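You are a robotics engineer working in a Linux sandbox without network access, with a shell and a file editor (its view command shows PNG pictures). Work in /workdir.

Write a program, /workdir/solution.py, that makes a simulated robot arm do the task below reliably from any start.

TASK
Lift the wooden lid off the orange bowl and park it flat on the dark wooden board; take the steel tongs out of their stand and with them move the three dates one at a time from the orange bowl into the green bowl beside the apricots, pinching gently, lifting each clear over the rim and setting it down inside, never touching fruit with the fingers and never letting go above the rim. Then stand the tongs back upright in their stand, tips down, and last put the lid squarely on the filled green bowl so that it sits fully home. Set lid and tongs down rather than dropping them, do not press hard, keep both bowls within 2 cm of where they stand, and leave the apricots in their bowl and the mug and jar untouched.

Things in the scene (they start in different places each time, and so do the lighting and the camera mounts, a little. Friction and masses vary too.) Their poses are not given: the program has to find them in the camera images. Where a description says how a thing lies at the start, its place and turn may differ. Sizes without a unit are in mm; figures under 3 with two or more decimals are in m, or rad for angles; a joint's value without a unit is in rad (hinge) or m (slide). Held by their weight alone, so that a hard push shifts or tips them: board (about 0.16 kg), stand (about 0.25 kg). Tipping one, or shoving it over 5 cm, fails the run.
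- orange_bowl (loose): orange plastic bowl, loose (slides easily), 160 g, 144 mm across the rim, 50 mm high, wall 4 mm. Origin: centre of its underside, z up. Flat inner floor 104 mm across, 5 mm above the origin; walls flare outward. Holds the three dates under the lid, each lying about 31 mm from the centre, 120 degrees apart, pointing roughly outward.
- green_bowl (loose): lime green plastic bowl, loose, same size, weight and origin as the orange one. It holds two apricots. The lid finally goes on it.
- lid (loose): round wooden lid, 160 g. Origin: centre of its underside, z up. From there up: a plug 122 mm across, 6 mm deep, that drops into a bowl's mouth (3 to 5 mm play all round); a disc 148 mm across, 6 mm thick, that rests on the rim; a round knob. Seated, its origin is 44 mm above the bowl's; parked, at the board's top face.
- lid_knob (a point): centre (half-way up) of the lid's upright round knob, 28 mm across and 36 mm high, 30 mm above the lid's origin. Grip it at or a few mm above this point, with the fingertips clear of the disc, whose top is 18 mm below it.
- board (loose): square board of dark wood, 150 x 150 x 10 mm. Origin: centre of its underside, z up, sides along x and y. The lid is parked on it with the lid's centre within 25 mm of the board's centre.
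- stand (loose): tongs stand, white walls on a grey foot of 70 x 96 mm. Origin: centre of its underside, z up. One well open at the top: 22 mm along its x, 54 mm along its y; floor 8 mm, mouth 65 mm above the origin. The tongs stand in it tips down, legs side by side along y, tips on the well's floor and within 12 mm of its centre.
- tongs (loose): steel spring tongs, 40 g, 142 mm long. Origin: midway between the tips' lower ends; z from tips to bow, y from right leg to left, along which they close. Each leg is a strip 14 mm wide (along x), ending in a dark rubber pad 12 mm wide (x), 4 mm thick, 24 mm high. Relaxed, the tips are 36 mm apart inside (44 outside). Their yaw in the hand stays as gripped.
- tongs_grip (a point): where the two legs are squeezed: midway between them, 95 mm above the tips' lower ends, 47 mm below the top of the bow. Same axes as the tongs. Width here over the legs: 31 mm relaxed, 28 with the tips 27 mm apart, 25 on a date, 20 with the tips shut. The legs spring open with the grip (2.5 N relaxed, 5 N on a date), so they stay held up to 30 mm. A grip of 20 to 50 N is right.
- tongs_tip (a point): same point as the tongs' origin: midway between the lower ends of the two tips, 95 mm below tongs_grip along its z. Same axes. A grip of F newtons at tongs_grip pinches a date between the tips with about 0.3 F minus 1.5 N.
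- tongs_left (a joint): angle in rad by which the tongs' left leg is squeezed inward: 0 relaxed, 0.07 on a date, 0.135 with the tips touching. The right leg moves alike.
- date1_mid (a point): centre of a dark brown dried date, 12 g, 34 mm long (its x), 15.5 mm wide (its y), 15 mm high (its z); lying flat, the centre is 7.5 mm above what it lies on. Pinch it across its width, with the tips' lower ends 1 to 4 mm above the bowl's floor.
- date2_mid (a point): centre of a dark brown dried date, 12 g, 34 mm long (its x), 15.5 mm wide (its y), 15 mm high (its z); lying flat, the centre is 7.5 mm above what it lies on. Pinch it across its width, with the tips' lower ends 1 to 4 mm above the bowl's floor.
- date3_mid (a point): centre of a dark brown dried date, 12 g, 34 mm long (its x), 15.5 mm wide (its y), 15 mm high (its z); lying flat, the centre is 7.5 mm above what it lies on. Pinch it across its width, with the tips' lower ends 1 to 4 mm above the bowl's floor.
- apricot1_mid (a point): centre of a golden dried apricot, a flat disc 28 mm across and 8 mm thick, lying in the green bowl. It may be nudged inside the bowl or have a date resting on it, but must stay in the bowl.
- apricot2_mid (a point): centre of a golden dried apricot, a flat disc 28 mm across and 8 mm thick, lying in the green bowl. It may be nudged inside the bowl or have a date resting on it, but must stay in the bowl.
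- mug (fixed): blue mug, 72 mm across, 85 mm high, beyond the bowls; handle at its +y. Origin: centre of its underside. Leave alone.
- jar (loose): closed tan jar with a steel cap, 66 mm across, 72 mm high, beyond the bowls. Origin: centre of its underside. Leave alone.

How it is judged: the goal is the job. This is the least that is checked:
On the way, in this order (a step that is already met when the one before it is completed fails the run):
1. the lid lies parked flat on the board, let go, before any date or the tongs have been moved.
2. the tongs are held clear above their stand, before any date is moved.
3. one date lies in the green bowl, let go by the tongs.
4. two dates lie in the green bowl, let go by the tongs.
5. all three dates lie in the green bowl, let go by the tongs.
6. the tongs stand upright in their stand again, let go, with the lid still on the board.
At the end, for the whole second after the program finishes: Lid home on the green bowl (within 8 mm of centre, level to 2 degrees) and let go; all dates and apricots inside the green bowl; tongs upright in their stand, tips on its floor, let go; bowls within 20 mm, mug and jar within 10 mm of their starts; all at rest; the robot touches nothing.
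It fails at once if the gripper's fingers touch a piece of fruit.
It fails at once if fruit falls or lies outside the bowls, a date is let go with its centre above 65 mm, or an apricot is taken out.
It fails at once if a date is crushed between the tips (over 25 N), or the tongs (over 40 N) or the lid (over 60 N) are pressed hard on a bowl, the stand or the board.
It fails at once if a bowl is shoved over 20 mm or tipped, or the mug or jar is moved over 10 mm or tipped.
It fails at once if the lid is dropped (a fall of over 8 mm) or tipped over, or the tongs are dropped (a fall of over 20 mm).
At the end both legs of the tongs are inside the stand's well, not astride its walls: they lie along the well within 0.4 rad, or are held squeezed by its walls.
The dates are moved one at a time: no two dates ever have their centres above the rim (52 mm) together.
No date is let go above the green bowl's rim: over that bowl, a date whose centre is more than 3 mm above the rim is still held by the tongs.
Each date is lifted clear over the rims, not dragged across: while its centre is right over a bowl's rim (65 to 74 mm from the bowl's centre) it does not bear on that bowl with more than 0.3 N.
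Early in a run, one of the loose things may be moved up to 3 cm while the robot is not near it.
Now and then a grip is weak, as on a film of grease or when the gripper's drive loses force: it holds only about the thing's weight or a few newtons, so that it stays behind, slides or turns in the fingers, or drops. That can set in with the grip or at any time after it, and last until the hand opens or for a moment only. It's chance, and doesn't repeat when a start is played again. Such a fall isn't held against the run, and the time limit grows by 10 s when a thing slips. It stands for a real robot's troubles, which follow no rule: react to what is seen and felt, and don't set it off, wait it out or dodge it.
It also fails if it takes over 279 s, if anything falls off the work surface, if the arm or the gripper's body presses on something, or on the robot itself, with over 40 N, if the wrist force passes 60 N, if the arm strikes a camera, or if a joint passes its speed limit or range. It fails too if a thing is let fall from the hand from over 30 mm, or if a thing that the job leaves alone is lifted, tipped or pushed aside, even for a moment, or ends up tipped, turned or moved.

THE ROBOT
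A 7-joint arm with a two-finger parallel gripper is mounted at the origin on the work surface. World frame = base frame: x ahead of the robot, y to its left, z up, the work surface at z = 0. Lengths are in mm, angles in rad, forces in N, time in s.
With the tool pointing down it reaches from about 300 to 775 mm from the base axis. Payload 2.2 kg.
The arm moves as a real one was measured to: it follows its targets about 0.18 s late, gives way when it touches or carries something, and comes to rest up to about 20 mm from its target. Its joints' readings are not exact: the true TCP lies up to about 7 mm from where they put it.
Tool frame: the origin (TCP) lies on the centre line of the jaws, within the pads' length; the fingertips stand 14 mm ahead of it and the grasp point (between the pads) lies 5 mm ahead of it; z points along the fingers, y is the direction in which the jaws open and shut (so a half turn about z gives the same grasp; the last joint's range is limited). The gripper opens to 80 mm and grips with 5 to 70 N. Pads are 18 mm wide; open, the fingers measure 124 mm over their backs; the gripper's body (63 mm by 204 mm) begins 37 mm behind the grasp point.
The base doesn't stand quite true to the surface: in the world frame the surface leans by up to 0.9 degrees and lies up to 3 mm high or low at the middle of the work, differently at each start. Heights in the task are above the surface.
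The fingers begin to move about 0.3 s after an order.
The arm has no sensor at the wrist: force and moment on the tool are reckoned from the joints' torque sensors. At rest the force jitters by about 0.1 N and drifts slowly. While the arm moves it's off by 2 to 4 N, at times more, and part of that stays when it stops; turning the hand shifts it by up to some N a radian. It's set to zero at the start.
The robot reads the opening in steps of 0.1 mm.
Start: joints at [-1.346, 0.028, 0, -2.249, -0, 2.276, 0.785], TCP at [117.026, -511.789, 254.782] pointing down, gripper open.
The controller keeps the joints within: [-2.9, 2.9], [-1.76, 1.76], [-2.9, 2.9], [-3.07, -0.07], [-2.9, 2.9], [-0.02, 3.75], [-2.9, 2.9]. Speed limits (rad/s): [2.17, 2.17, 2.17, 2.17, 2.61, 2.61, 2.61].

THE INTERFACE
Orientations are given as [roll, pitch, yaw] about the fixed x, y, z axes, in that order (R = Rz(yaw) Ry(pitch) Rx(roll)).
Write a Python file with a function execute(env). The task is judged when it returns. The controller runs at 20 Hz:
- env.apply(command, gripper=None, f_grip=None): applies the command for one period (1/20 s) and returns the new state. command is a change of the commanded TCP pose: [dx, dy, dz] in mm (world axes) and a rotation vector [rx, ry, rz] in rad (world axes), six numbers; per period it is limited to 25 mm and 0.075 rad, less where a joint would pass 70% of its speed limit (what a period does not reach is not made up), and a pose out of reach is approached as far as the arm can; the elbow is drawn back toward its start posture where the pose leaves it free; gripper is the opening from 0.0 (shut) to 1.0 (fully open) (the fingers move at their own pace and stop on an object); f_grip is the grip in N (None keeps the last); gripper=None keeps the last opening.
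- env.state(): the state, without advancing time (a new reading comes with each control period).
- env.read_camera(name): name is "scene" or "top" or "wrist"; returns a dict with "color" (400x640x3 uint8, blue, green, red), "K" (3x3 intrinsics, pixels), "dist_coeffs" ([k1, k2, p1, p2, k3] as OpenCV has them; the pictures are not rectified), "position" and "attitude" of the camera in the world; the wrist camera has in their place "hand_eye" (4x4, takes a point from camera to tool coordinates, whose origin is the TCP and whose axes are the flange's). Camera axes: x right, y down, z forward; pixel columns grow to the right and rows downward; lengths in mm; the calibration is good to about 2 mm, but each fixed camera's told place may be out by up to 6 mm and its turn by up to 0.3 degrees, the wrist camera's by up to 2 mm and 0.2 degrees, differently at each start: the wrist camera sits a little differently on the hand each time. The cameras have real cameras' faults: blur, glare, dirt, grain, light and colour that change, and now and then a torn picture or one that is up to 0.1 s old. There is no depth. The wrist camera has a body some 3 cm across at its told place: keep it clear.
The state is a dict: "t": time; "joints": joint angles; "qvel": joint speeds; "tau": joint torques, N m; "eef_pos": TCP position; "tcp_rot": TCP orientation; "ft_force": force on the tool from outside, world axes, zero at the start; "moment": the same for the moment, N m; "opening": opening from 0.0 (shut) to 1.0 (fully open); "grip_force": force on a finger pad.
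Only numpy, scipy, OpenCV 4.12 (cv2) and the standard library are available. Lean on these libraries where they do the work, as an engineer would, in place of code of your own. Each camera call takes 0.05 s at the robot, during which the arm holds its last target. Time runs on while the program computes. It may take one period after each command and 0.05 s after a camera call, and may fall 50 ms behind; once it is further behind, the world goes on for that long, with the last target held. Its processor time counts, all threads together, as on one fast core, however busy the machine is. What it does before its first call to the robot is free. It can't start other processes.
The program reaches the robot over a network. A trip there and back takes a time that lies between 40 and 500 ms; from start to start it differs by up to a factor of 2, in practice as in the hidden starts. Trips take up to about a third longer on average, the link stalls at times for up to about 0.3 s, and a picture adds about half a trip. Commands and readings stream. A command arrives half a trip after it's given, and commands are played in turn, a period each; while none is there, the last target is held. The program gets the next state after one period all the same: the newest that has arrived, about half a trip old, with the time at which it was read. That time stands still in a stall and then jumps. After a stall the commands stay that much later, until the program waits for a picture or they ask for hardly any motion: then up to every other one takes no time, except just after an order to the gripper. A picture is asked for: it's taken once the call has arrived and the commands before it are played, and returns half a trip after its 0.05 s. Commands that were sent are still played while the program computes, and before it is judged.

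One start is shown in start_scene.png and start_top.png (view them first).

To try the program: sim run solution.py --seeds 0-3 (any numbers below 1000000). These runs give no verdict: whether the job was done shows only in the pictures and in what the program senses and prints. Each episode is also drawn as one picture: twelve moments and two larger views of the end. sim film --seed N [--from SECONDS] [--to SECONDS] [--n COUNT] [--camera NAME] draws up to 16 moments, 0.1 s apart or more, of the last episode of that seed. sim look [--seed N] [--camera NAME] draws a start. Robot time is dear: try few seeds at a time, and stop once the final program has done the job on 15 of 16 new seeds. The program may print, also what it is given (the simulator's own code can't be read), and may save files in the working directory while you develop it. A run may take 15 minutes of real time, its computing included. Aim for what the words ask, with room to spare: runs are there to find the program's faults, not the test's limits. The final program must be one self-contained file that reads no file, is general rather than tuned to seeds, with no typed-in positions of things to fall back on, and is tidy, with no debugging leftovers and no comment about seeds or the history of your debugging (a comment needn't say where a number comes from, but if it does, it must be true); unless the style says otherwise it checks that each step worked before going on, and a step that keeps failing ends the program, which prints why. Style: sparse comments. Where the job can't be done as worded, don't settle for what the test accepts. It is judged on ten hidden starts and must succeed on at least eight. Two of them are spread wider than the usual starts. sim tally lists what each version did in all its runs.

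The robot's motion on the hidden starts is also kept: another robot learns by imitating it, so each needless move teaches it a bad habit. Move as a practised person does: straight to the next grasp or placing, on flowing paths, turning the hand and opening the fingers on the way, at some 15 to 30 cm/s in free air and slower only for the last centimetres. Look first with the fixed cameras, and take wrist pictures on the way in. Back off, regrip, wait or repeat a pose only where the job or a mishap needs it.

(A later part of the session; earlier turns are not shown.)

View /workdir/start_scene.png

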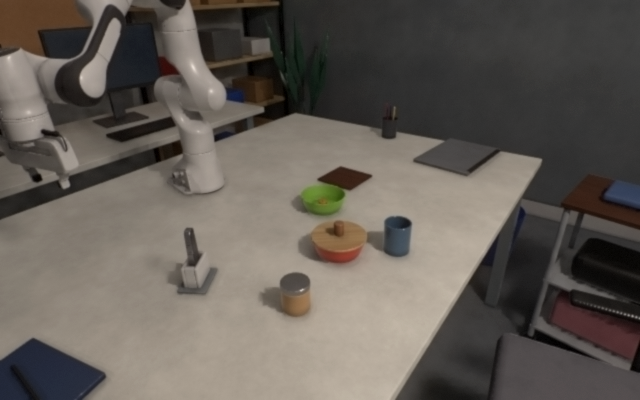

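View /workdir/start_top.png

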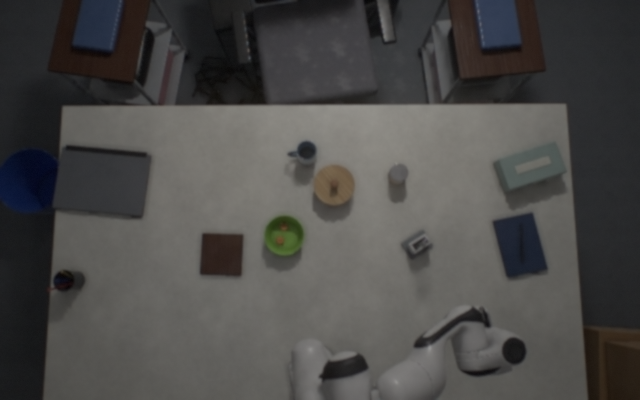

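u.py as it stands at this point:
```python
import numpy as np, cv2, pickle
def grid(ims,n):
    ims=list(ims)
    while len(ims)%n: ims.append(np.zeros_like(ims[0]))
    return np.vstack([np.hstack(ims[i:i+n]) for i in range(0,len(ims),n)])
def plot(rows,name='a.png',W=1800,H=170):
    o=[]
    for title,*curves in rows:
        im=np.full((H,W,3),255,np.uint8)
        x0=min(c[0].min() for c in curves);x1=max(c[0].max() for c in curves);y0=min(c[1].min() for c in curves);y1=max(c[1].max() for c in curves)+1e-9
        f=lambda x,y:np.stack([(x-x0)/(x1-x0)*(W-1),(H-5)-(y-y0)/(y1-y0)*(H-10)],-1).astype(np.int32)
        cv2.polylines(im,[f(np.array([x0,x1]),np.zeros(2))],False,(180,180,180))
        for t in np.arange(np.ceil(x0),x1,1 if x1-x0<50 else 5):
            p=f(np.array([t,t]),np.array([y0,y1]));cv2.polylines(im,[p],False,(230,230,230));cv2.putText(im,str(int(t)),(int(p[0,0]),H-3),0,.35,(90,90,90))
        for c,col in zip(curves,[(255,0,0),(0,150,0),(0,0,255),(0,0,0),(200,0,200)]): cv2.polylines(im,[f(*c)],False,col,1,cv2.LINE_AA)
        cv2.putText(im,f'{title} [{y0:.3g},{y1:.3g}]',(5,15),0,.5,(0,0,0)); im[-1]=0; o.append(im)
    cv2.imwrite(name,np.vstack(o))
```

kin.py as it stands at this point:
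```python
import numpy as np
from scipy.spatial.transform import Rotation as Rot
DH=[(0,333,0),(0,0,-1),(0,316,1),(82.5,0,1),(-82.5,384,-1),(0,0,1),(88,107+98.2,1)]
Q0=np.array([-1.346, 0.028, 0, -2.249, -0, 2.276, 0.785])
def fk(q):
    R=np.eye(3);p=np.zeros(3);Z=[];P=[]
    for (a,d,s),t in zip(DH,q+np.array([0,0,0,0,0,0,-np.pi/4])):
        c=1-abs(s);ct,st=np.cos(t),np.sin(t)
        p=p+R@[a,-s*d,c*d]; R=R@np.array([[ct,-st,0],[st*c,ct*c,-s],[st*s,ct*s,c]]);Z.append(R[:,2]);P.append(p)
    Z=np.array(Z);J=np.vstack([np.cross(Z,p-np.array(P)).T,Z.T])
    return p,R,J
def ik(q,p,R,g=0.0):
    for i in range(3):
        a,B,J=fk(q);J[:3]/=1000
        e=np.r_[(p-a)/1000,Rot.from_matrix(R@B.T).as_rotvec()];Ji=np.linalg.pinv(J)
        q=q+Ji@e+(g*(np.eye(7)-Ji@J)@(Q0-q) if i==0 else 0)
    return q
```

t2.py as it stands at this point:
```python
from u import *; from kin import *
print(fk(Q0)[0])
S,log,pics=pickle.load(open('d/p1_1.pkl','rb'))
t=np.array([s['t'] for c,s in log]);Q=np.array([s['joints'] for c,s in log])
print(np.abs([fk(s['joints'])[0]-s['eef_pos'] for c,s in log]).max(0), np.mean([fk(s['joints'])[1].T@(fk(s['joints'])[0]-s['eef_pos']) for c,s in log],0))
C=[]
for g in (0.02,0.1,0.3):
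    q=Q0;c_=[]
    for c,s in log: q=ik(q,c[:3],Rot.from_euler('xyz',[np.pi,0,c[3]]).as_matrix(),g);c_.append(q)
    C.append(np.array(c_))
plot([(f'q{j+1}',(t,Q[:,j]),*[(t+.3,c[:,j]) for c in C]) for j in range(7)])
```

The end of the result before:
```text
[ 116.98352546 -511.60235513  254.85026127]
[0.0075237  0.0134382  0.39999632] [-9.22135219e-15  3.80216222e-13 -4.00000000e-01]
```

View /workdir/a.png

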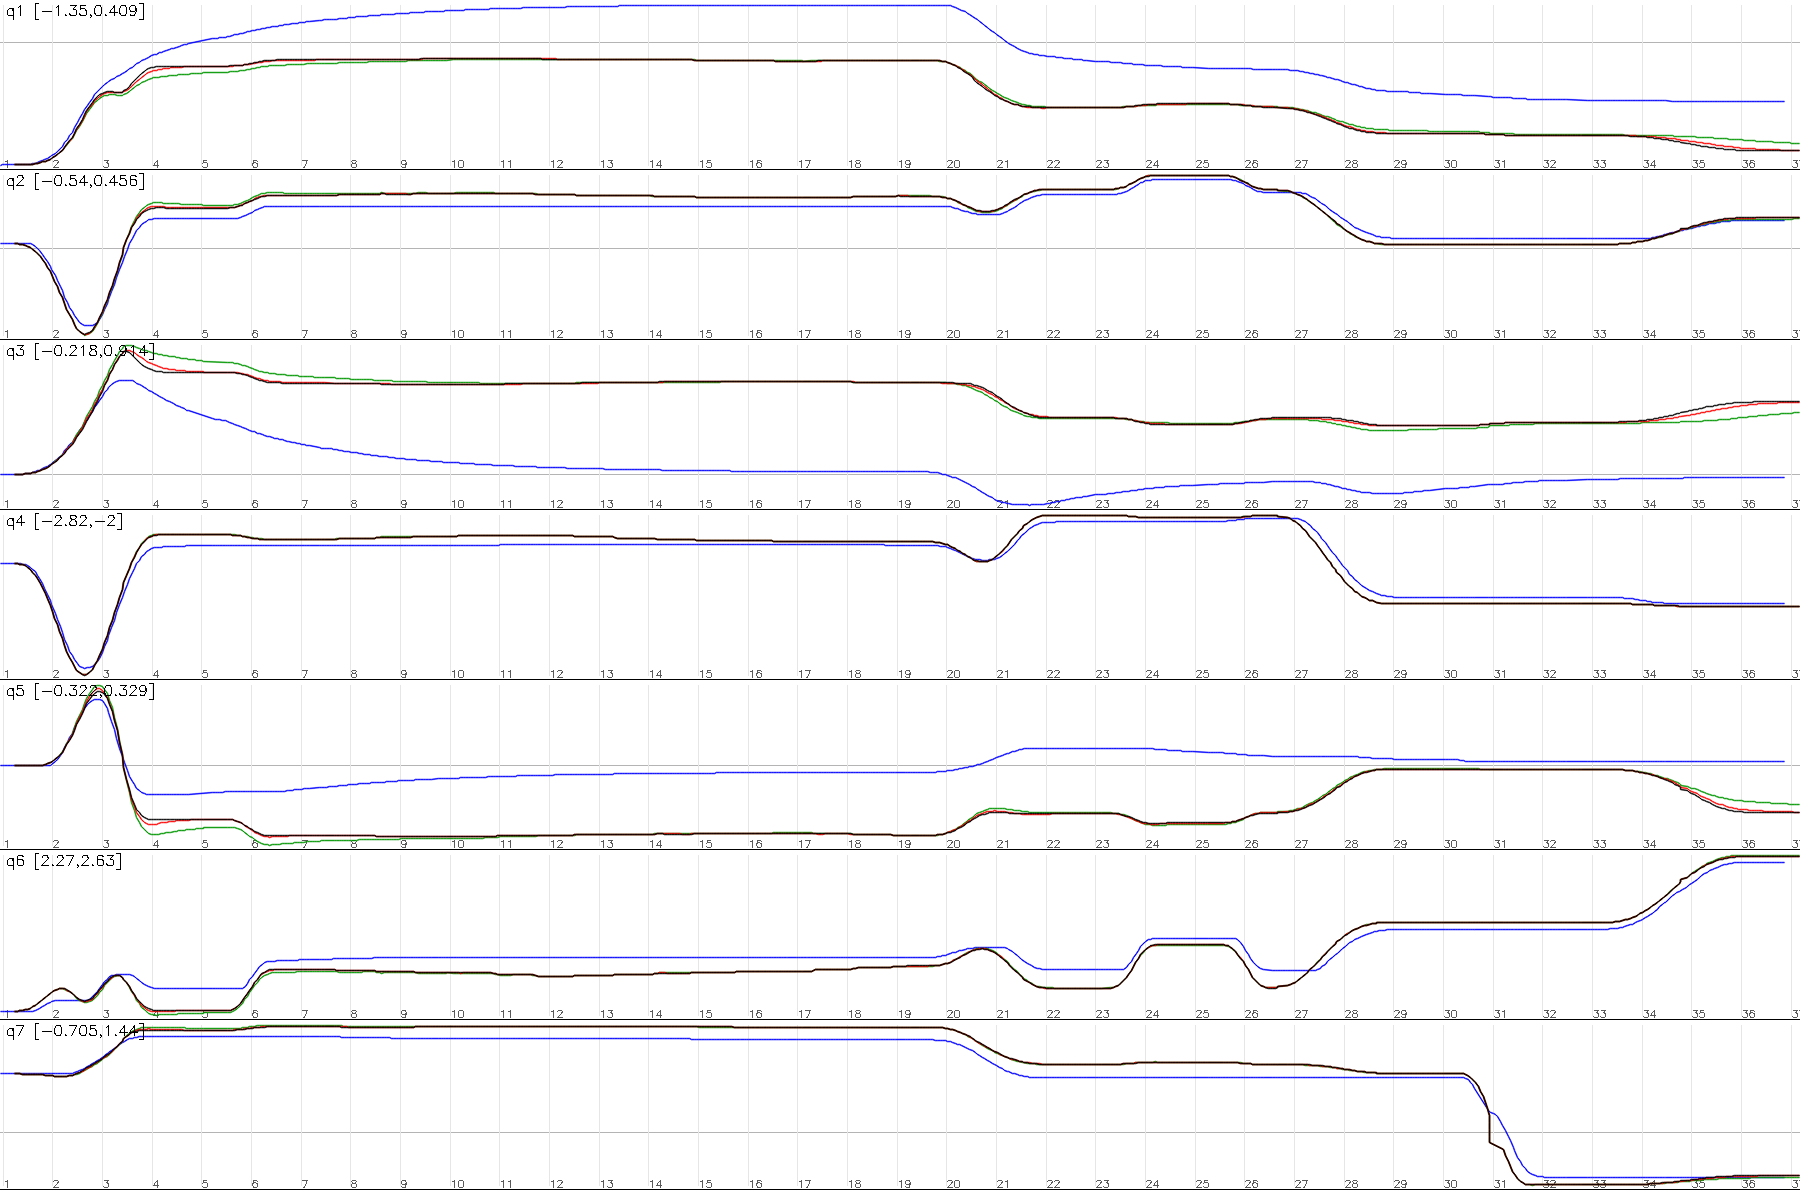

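```bash
cd /workdir; sed -i 's/107+98.2/205.6/; s/@(Q0-q) if/[:,2]*(-q[2]) if/' kin.py; cat > t2.py <<'E'
from u import *; from kin import *
import sys
rows=[[f'q{j+1}'] for j in range(7)]
for f in (1,0):
  S,log,pics=pickle.load(open(f'd/p1_{f}.pkl','rb'))
  log=log[:570]
  t=np.array([s['t'] for c,s in log]);Q=np.array([s['joints'] for c,s in log]);V=np.array([s['qvel'] for c,s in log])
  for g in (0.03,0.04,0.06,0.05):
    q=Q0;c_=[]
    for c,s in log: q=ik(q,c[:3],Rot.from_euler('xyz',[np.pi,0,c[3]]).as_matrix(),g);c_.append(q)
    C=np.array(c_)
    print(g,[np.std(Q[d:,2]-C[:-d,2]).round(4) for d in range(3,10)])
  print([[np.std(Q[d:,j]-C[:-d,j]).round(4).item() for d in range(3,10)] for j in range(7)])
  if f==1:
    d=6
    for j in range(7):
        e=Q[d:,j]-C[:-d,j]; rows[j]+=[(t[d:],e),(t[d:],-np.tanh(V[d:,j]/.02)*.01)]
plot(rows)
E
python3 t2.py
```

View /workdir/a.png

```text
0.03 [np.float64(0.0336), np.float64(0.0332), np.float64(0.034), np.float64(0.036), np.float64(0.0388), np.float64(0.0424), np.float64(0.0465)]
0.04 [np.float64(0.0214), np.float64(0.0166), np.float64(0.013), np.float64(0.0116), np.float64(0.0134), np.float64(0.0173), np.float64(0.0222)]
0.06 [np.float64(0.0652), np.float64(0.0622), np.float64(0.0597), np.float64(0.0576), np.float64(0.0561), np.float64(0.0552), np.float64(0.0549)]
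0.05 [np.float64(0.0448), np.float64(0.0413), np.float64(0.0385), np.float64(0.0365), np.float64(0.0354), np.float64(0.0353), np.float64(0.0362)]
[[0.0462, 0.0411, 0.0377, 0.0367, 0.0381, 0.0417, 0.0471], [0.0445, 0.0367, 0.0294, 0.0229, 0.0185, 0.0177, 0.0209], [0.0448, 0.0413, 0.0385, 0.0365, 0.0354, 0.0353, 0.0362], [0.048, 0.0409, 0.0344, 0.0291, 0.0256, 0.025, 0.0273], [0.0307, 0.0279, 0.0258, 0.0247, 0.0246, 0.0257, 0.0276], [0.0194, 0.018, 0.0168, 0.0158, 0.015, 0.0146, 0.0145], [0.0333, 0.0303, 0.0283, 0.0274, 0.0277, 0.0291, 0.0315]]
0.03 [np.float64(0.02), np.float64(0.0204), np.float64(0.0217), np.float64(0.0238), np.float64(0.0263), np.float64(0.0293), np.float64(0.0326)]
0.04 [np.float64(0.0115), np.float64(0.0089), np.float64(0.0078), np.float64(0.0089), np.float64(0.0115), np.float64(0.0149), np.float64(0.0187)]
0.06 [np.float64(0.0303), np.float64(0.0279), np.float64(0.0259), np.float64(0.0244), np.float64(0.0236), np.float64(0.0235), np.float64(0.0241)]
0.05 [np.float64(0.0203), np.float64(0.0175), np.float64(0.0154), np.float64(0.0142), np.float64(0.0142), np.float64(0.0154), np.float64(0.0175)]
[[0.0215, 0.0177, 0.0159, 0.0165, 0.0195, 0.0238, 0.0289], [0.0219, 0.0184, 0.0152, 0.0127, 0.0114, 0.0117, 0.0135], [0.0203, 0.0175, 0.0154, 0.0142, 0.0142, 0.0154, 0.0175], [0.027, 0.0223, 0.0181, 0.0149, 0.0136, 0.0145, 0.0174], [0.0159, 0.0147, 0.0137, 0.0128, 0.0123, 0.012, 0.0121], [0.0207, 0.0188, 0.0173, 0.016, 0.0151, 0.0147, 0.0148], [0.0378, 0.0222, 0.0117, 0.0192, 0.0343, 0.0507, 0.0673]]
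```

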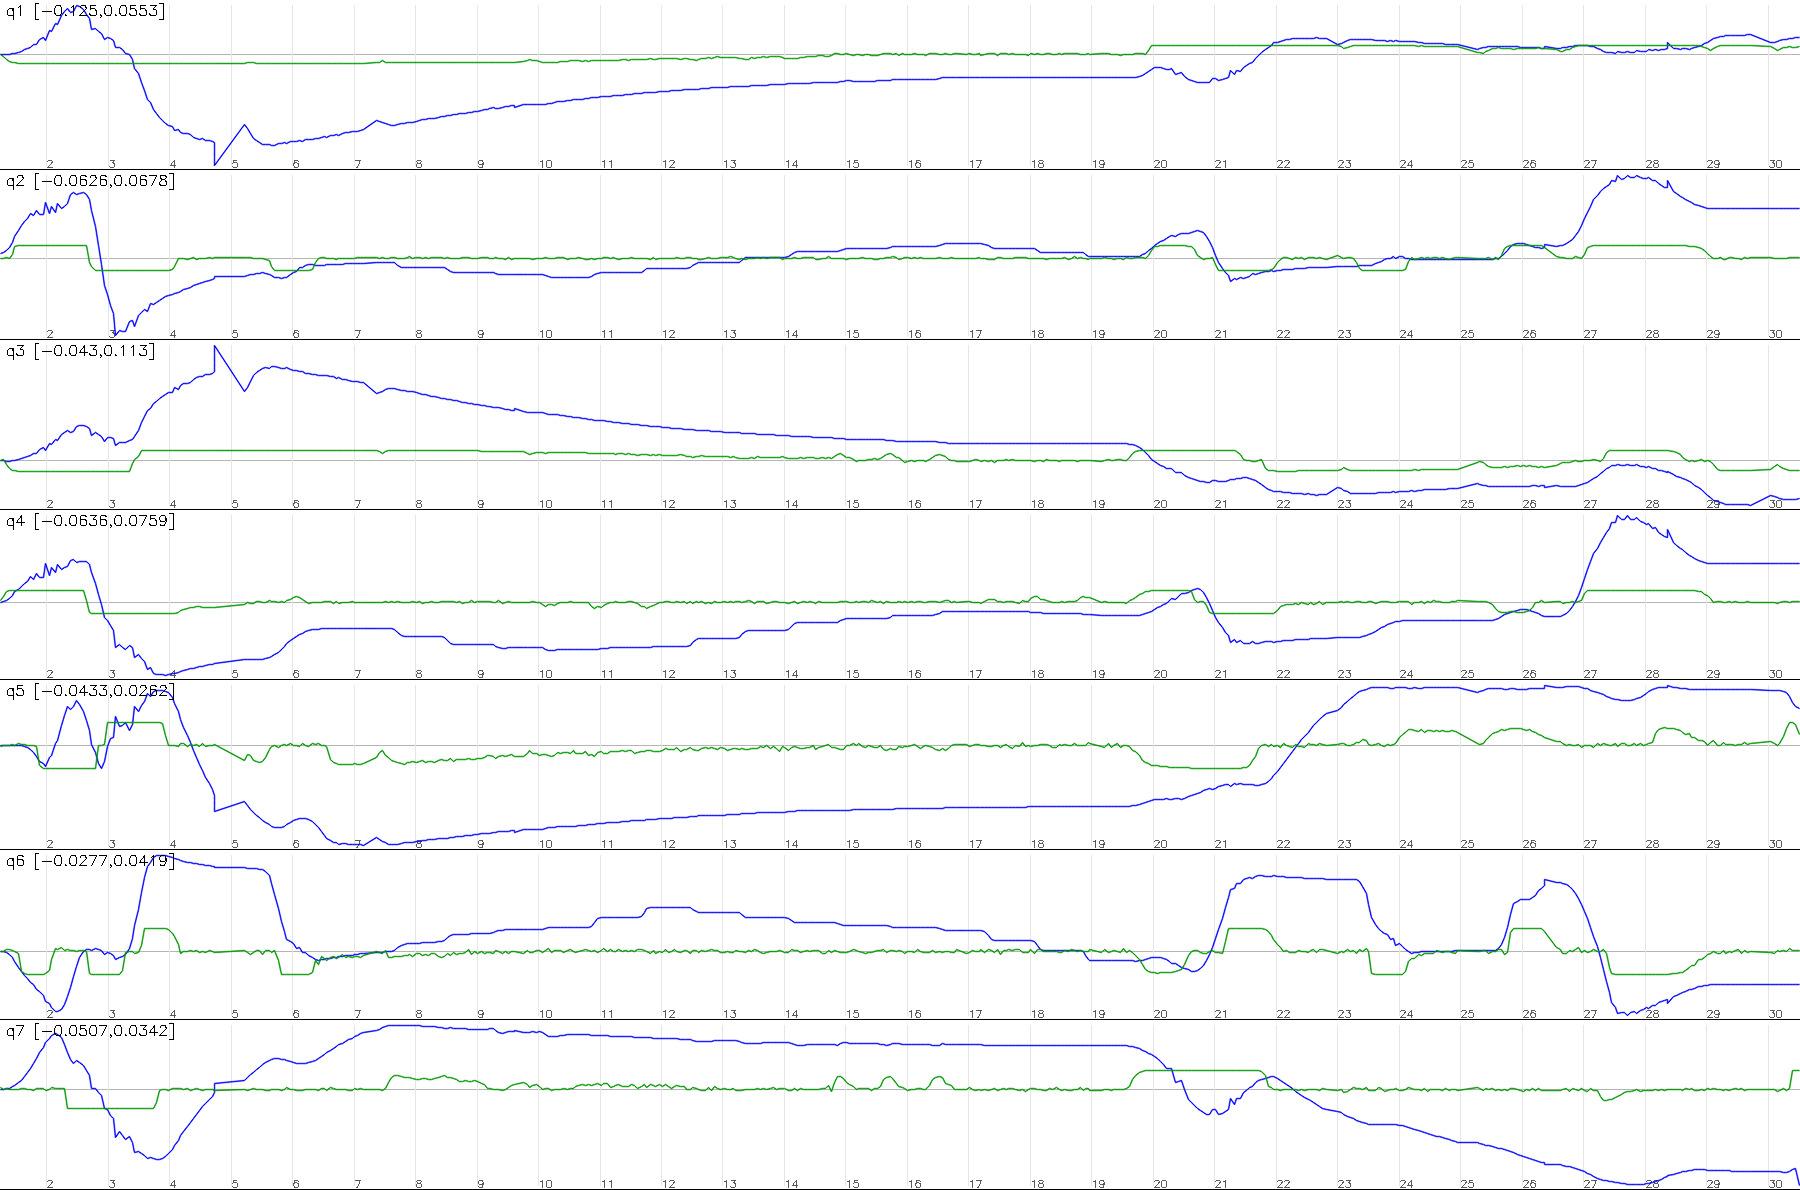

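```bash
cd /workdir; cat > t3.py <<'E'
from u import *; from kin import *
from scipy.optimize import least_squares
from scipy.ndimage import gaussian_filter1d as gf
data=[]
for f in (0,1):
  S,log,pics=pickle.load(open(f'd/p1_{f}.pkl','rb'))
  log=log[:560]
  t=np.array([s['t'] for c,s in log]);Q=np.array([s['joints'] for c,s in log]);V=np.array([s['qvel'] for c,s in log])
  Cs={}
  for g in (0.036,0.038,0.04,0.042):
    q=Q0;c_=[]
    for k,(c,s) in enumerate(log):
        q=ik(q,c[:3],Rot.from_euler('xyz',[np.pi,0,c[3]]).as_matrix(),g);c_.append(q)
    Cs[g]=np.array(c_); print(g,np.std(Q[6:,2]-Cs[g][:-6,2]))
  J=np.array([fk(q)[2] for q in Q]);J[:,:3]/=1000
  data.append((t,Q,V,Cs[.04],J))
  print(np.percentile(np.diff(t),[1,10,50,90,99]))
def tau(D,d,Kq,Kx,Dq,Dx):
    t,Q,V,C,J=D; k=np.arange(len(t))
    e=np.array([np.interp(k-d,k,C[:,j]) for j in range(7)]).T-Q
    return Kq*e-Dq*V+np.einsum('nij,ni->nj',J,Kx*np.einsum('nij,nj->ni',J,e)-Dx*np.einsum('nij,nj->ni',J,V))
Kq=np.array([40,30,50,25,35,25,10.]);Dq=np.array([4,6,5,5,3,2,1.])
rows=[[f'q{j+1}'] for j in range(7)]
for j in range(7):
    D=data[1]
    for kx in (400,750):
        T=tau(D,3.5,Kq,np.array([kx]*3+[15]*3),Dq,np.array([37]*3+[2]*3)); rows[j].append((D[0],np.clip(gf(T[:,j],1.5),-6,6)))
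    rows[j].append((D[0],np.tanh(D[2][:,j]/.01)))
plot(rows)
pickle.dump(data,open('d/id.pkl','wb'))
E
python3 t3.py
```

View /workdir/a.png

```text
0.036 0.013173592716382375
0.038 0.010616935995901725
0.04 0.00889024625024711
0.042 0.008266921372678189
[0.009686 0.0417   0.05     0.0583   0.102158]
0.036 0.013215672802202871
0.038 0.009946602428477468
0.04 0.01138614817890553
0.042 0.015726483653790698
[0.       0.0416   0.05     0.0584   0.181972]
```

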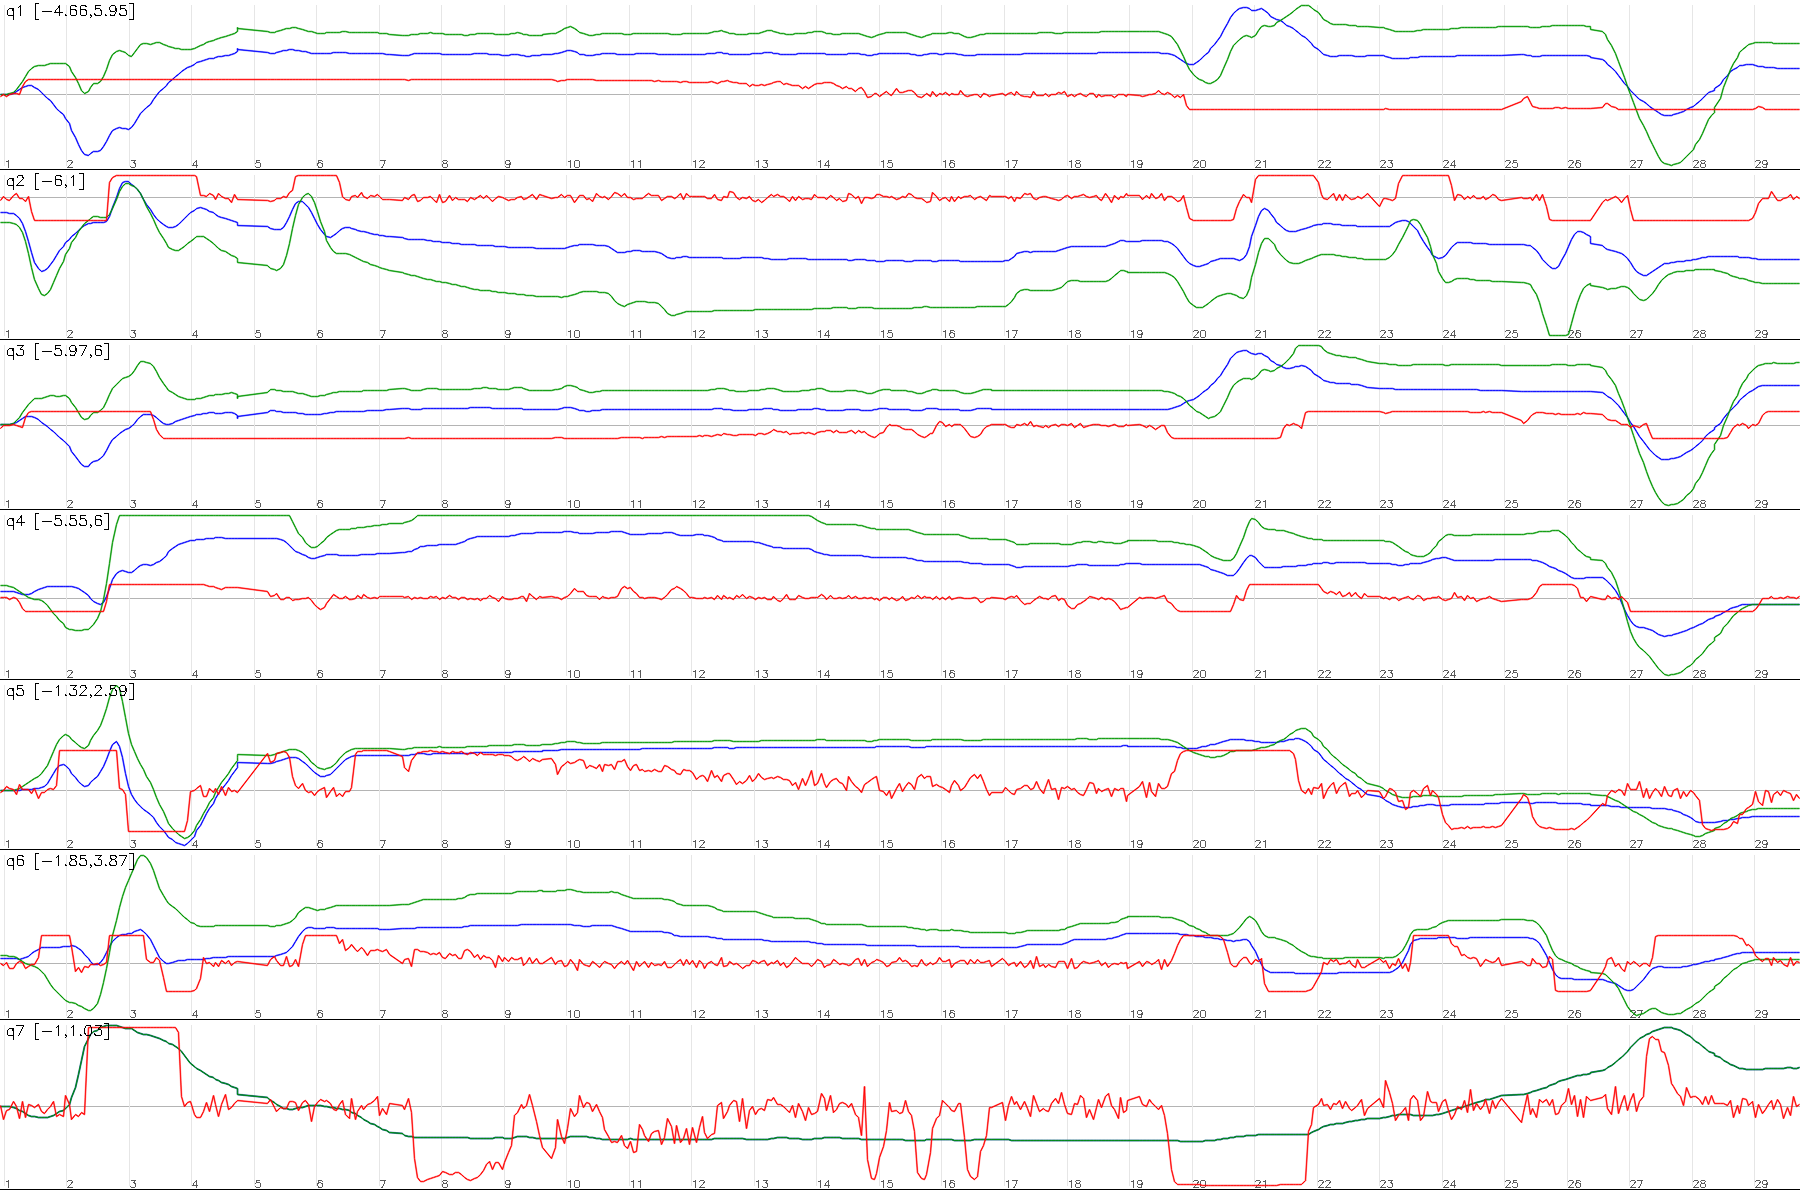

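```bash
cd /workdir; python3 - <<'E'
s=open('t3.py').read()
s=s.replace("  log=log[:560]\n","""  log=log[:560]
  c=np.array([[117.026,-511.789,254.782,-1.346]]+[l[0] for l in log]);d=np.diff(c,axis=0)
  d[:,:3]*=np.minimum(1,25/(np.linalg.norm(d[:,:3],axis=1)+1e-9))[:,None];d[:,3]=d[:,3].clip(-.075,.075)
  c2=c[0]+np.cumsum(d,0);print('lost',c[-1]-c2[-1]);log=[(a,l[1]) for a,l in zip(c2,log)]
""")
open('t3.py','w').write(s)
E
python3 t3.py
```

View /workdir/a.png

```text
lost [ 0.00000000e+00 -1.13686838e-13  0.00000000e+00 -5.55111512e-16]
0.036 0.013173592716382482
0.038 0.01061693599590174
0.04 0.00889024625024707
0.042 0.008266921372678178
[0.009686 0.0417   0.05     0.0583   0.102158]
lost [ 5.51222104e+00  1.03654398e+01 -3.41121251e-01 -6.66133815e-16]
0.036 0.012463532851170108
0.038 0.009069592684940248
0.04 0.010772270974785215
0.042 0.015394830995356296
[0.       0.0416   0.05     0.0584   0.181972]
```

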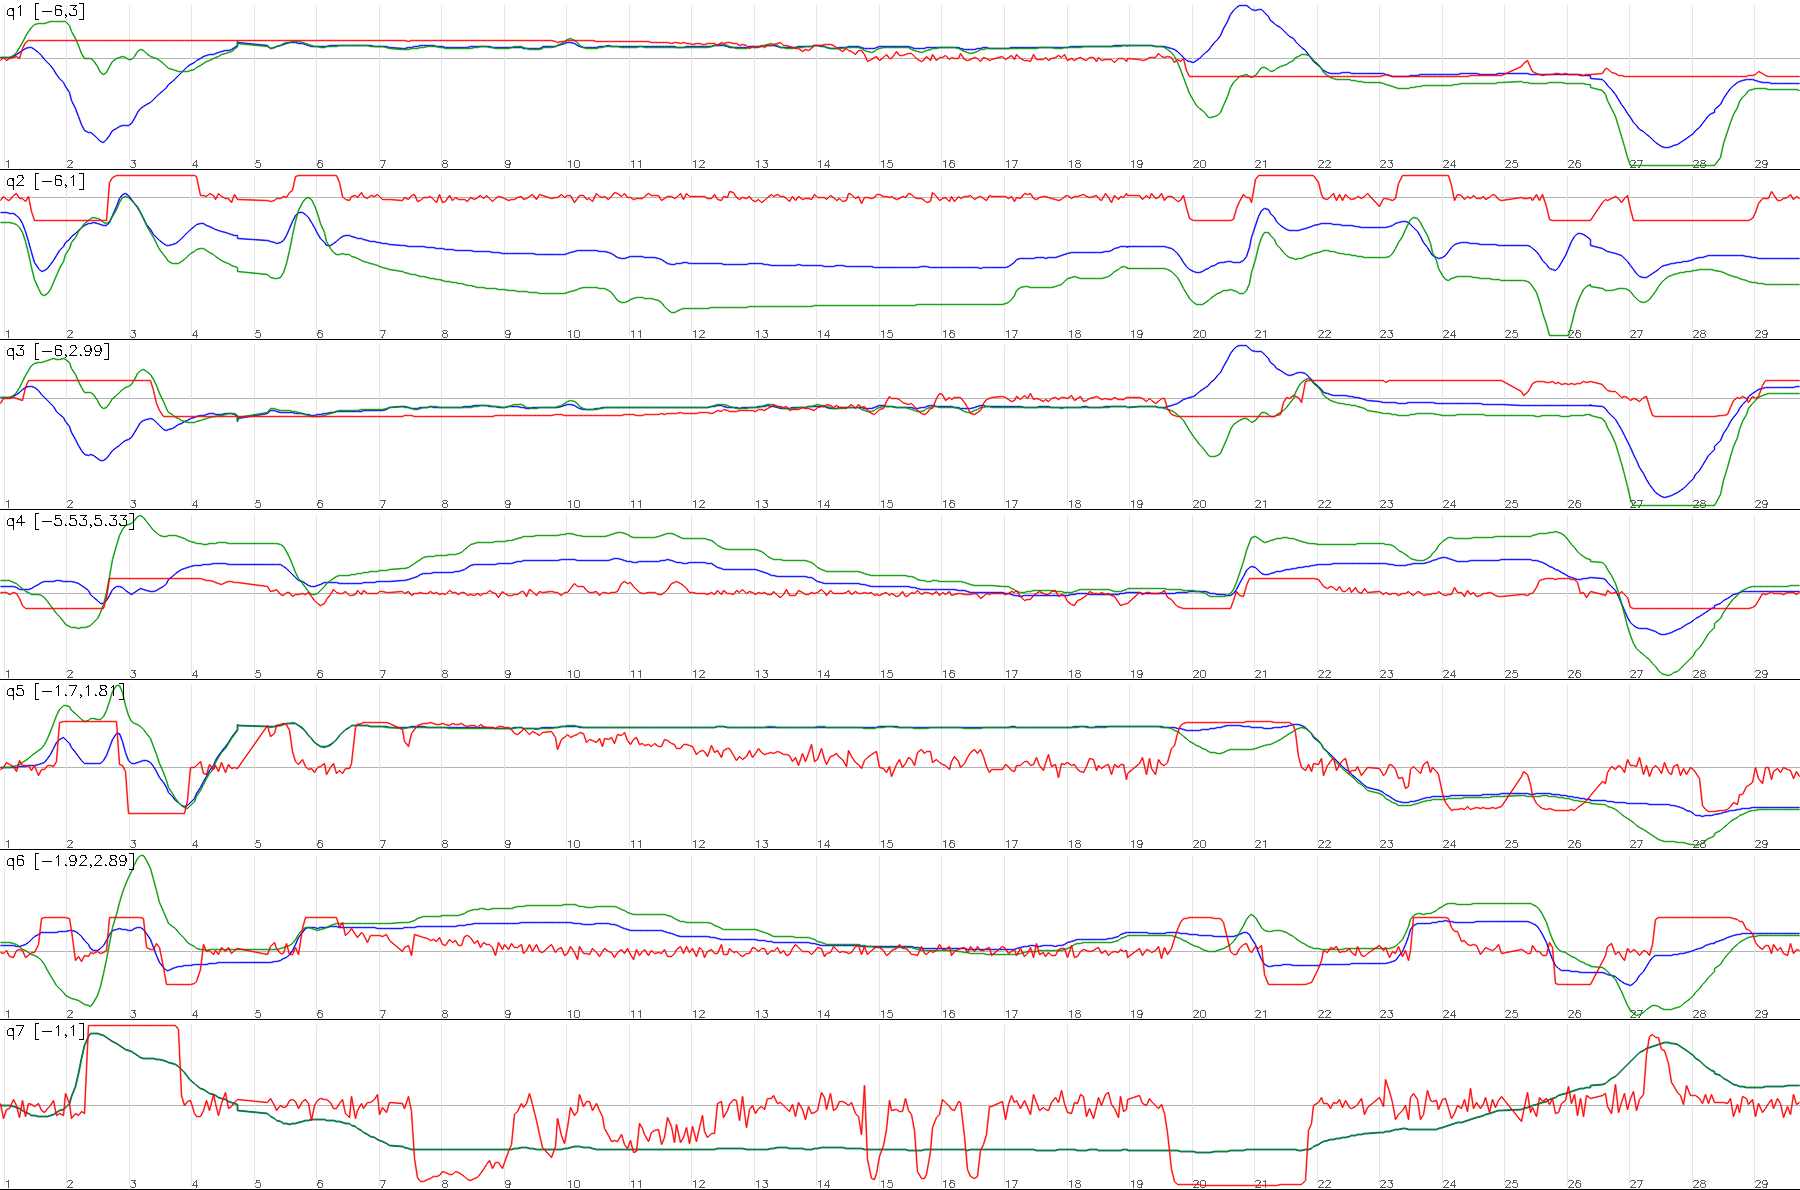

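```bash
cd /workdir; cat > p2.py <<'E'
import numpy as np, pickle, os
from scipy.spatial.transform import Rotation as Rot
def execute(env):
    log=[]; p=np.array([117.026,-511.789,254.782]); R=Rot.from_euler('xyz',[np.pi,0,-1.346]); p0=p.copy(); R0=R
    rng=np.random.default_rng(len(os.listdir('d')))
    w=rng.uniform(.7,2.6,(6,2))
    for k in range(1,801):
        t=k/20
        r=np.interp(t,[0,6,10,16,20,28,32,40],[525,525,660,660,430,430,560,560]); a=np.interp(t,[0,10,14,24,28,40],[-1.346,-1.346,-.8,-.8,-.2,-.2])
        o=np.sin(w*t).sum(1)*[10,10,16,.025,.025,.08]*min(1,t)*(1 if t<34 else 1.8)
        q=np.array([r*np.cos(a),r*np.sin(a),254.782])+o[:3]
        Q=Rot.from_rotvec(o[3:]+[0,0,a+1.346])*R0 if 0 else Rot.from_rotvec(o[3:])*Rot.from_rotvec([0,0,a+1.346])*R0
        s=env.apply([*(q-p),*(Q*R.inv()).as_rotvec()]); p,R=q,Q; log.append((p,R.as_matrix(),s))
    i=0
    while os.path.exists(f'd/p2_{i}.pkl'): i+=1
    pickle.dump(log,open(f'd/p2_{i}.pkl','wb'))
E
sim run p2.py --seeds 4-5
cat > t4.py <<'E'
from u import *; from kin import *
from scipy.optimize import least_squares
from scipy.ndimage import gaussian_filter1d as gf
Kq=np.array([40,30,50,25,35,25,10.])
def mass(q):
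    # point masses + armature
    R=np.eye(3);p=np.zeros(3);Z=[];P=[];M=np.zeros((7,7));G=[]
    com=[(0,0,-.04),(0,-.03,.003),(.027,.04,-.066),(-.053,.104,.027),(-.012,.041,-.038),(.06,-.014,-.01),(0,0,-.09)];m=[4.97,.65,3.23,3.59,1.23,1.67,1.6]
    for i,((a,d,s),t) in enumerate(zip(DH,q)):
        c=1-abs(s);ct,st=np.cos(t),np.sin(t)
        p=p+R@[a,-s*d,c*d]/1000; R=R@np.array([[ct,-st,0],[st*c,ct*c,-s],[st*s,ct*s,c]]);Z.append(R[:,2]);P.append(p)
        J=np.zeros((3,7));J[:,:i+1]=np.cross(Z,p+R@com[i]-np.array(P)).T;W=np.zeros((3,7));W[:,:i+1]=np.array(Z).T
        M+=m[i]*J.T@J+.015*W.T@W
    return M
if __name__=='__main__':
 for f in (0,1):
  log=pickle.load(open(f'd/p2_{f}.pkl','rb'))
  t=np.array([s['t'] for *c,s in log]);Q=np.array([s['joints'] for *c,s in log]);V=np.array([s['qvel'] for *c,s in log])
  q=Q0;C=[]
  for p,R,s in log: q=ik(q,p,R,.04);C.append(q)
  C=np.array(C);J=np.array([fk(q)[2] for q in Q]);J[:,:3]/=1000;M=np.array([mass(q) for q in Q])
  tk=np.arange(len(t))*.05; print('t-k',(t-tk)[::40].round(2))
  A=np.gradient(gf(V,1,axis=0),axis=0)/.05;MA=np.einsum('nij,nj->ni',M,A)
  knots=np.linspace(0,40,17)
  def T(x):
    d=np.interp(t,knots,x[-17:]);e=np.array([np.interp(t-d,tk,C[:,j]) for j in range(7)]).T-Q
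    Kx=np.repeat(x[0:2],3);Dx=np.repeat(x[2:4],3)
    return Kq*e-x[4:11]*V+np.einsum('nij,ni->nj',J,Kx*np.einsum('nij,nj->ni',J,e)-Dx*np.einsum('nij,nj->ni',J,V))-MA-x[25]*A-J[:,2]*x[26]*1
  mv=np.abs(V)>.012
  res=lambda x:((T(x)-x[11:18]*np.sign(V)-x[18:25]))[mv]
  x=least_squares(res,np.r_[400,15,37,2,4,6,5,5,3,2,1,np.ones(7),np.zeros(7),.1,0,np.ones(17)*.1],loss='soft_l1',f_scale=.1,x_scale='jac').x
  np.set_printoptions(precision=2,suppress=True,linewidth=150);print('K',x[:4],'\nDq',x[4:11],'\nf',x[11:18],'\nb',x[18:25],x[25:27],x[27:],np.std(res(x)))
  plot([(f'q{j+1}',(t,T(x)[:,j]),(t,x[11+j]*np.tanh(V[:,j]/.01)+x[18+j])) for j in range(7)],f'{"ab"[f]}.png')
E
python3 t4.py
```

View /workdir/a.png

```text
seed 4: ran (41.54 s)
  peaks (forces smoothed over 0.04 s; joint_speed as a share of its limit): {'wrist_N': 0.94, 'joint_speed': 0.17}
seed 5: ran (41.56 s)
  peaks (forces smoothed over 0.04 s; joint_speed as a share of its limit): {'wrist_N': 0.92, 'joint_speed': 0.17}
seed 4 drawn, picture: /workdir/pics/film_16_4.png
seed 5 drawn, picture: /workdir/pics/film_16_5.png
2 run
t-k [ 0.02 -0.02  0.03  0.03  0.03  0.03  0.03  0.03  0.02  0.02  0.02  0.02
  0.02  0.02  0.02  0.02  0.02 -0.06  0.02  0.02]
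K [188.92  10.51  17.61   1.54] 
Dq [4.52 5.78 7.03 5.97 3.72 2.97 1.28] 
f [0.55 0.79 0.6  0.75 0.81 0.57 0.43] 
b [-0.17 -0.6  -0.02  0.21  0.02 -0.14 -0.05] [0.11 0.82] [0.3  0.32 0.32 0.34 0.34 0.33 0.32 0.33 0.32 0.32 0.33 0.33 0.34 0.32 0.32 0.34 0.36] 0.13248861214758265
t-k [ 0.02  0.03 -0.03  0.03  0.03  0.03  0.03  0.03 -0.02  0.03  0.03  0.03  0.03 -0.02  0.03  0.03  0.03 -0.16  0.03  0.03]
K [184.33  10.08  16.59   1.45] 
Dq [4.63 5.77 7.45 6.01 3.54 3.   1.23] 
f [0.56 0.78 0.58 0.73 0.81 0.55 0.43] 
b [-0.21 -0.61 -0.04  0.21  0.03 -0.14 -0.03] [0.1  0.76] [0.11 0.14 0.3  0.31 0.32 0.31 0.29 0.31 0.3  0.29 0.3  0.31 0.32 0.3  0.34 0.34 0.34] 0.13363396275630704
```

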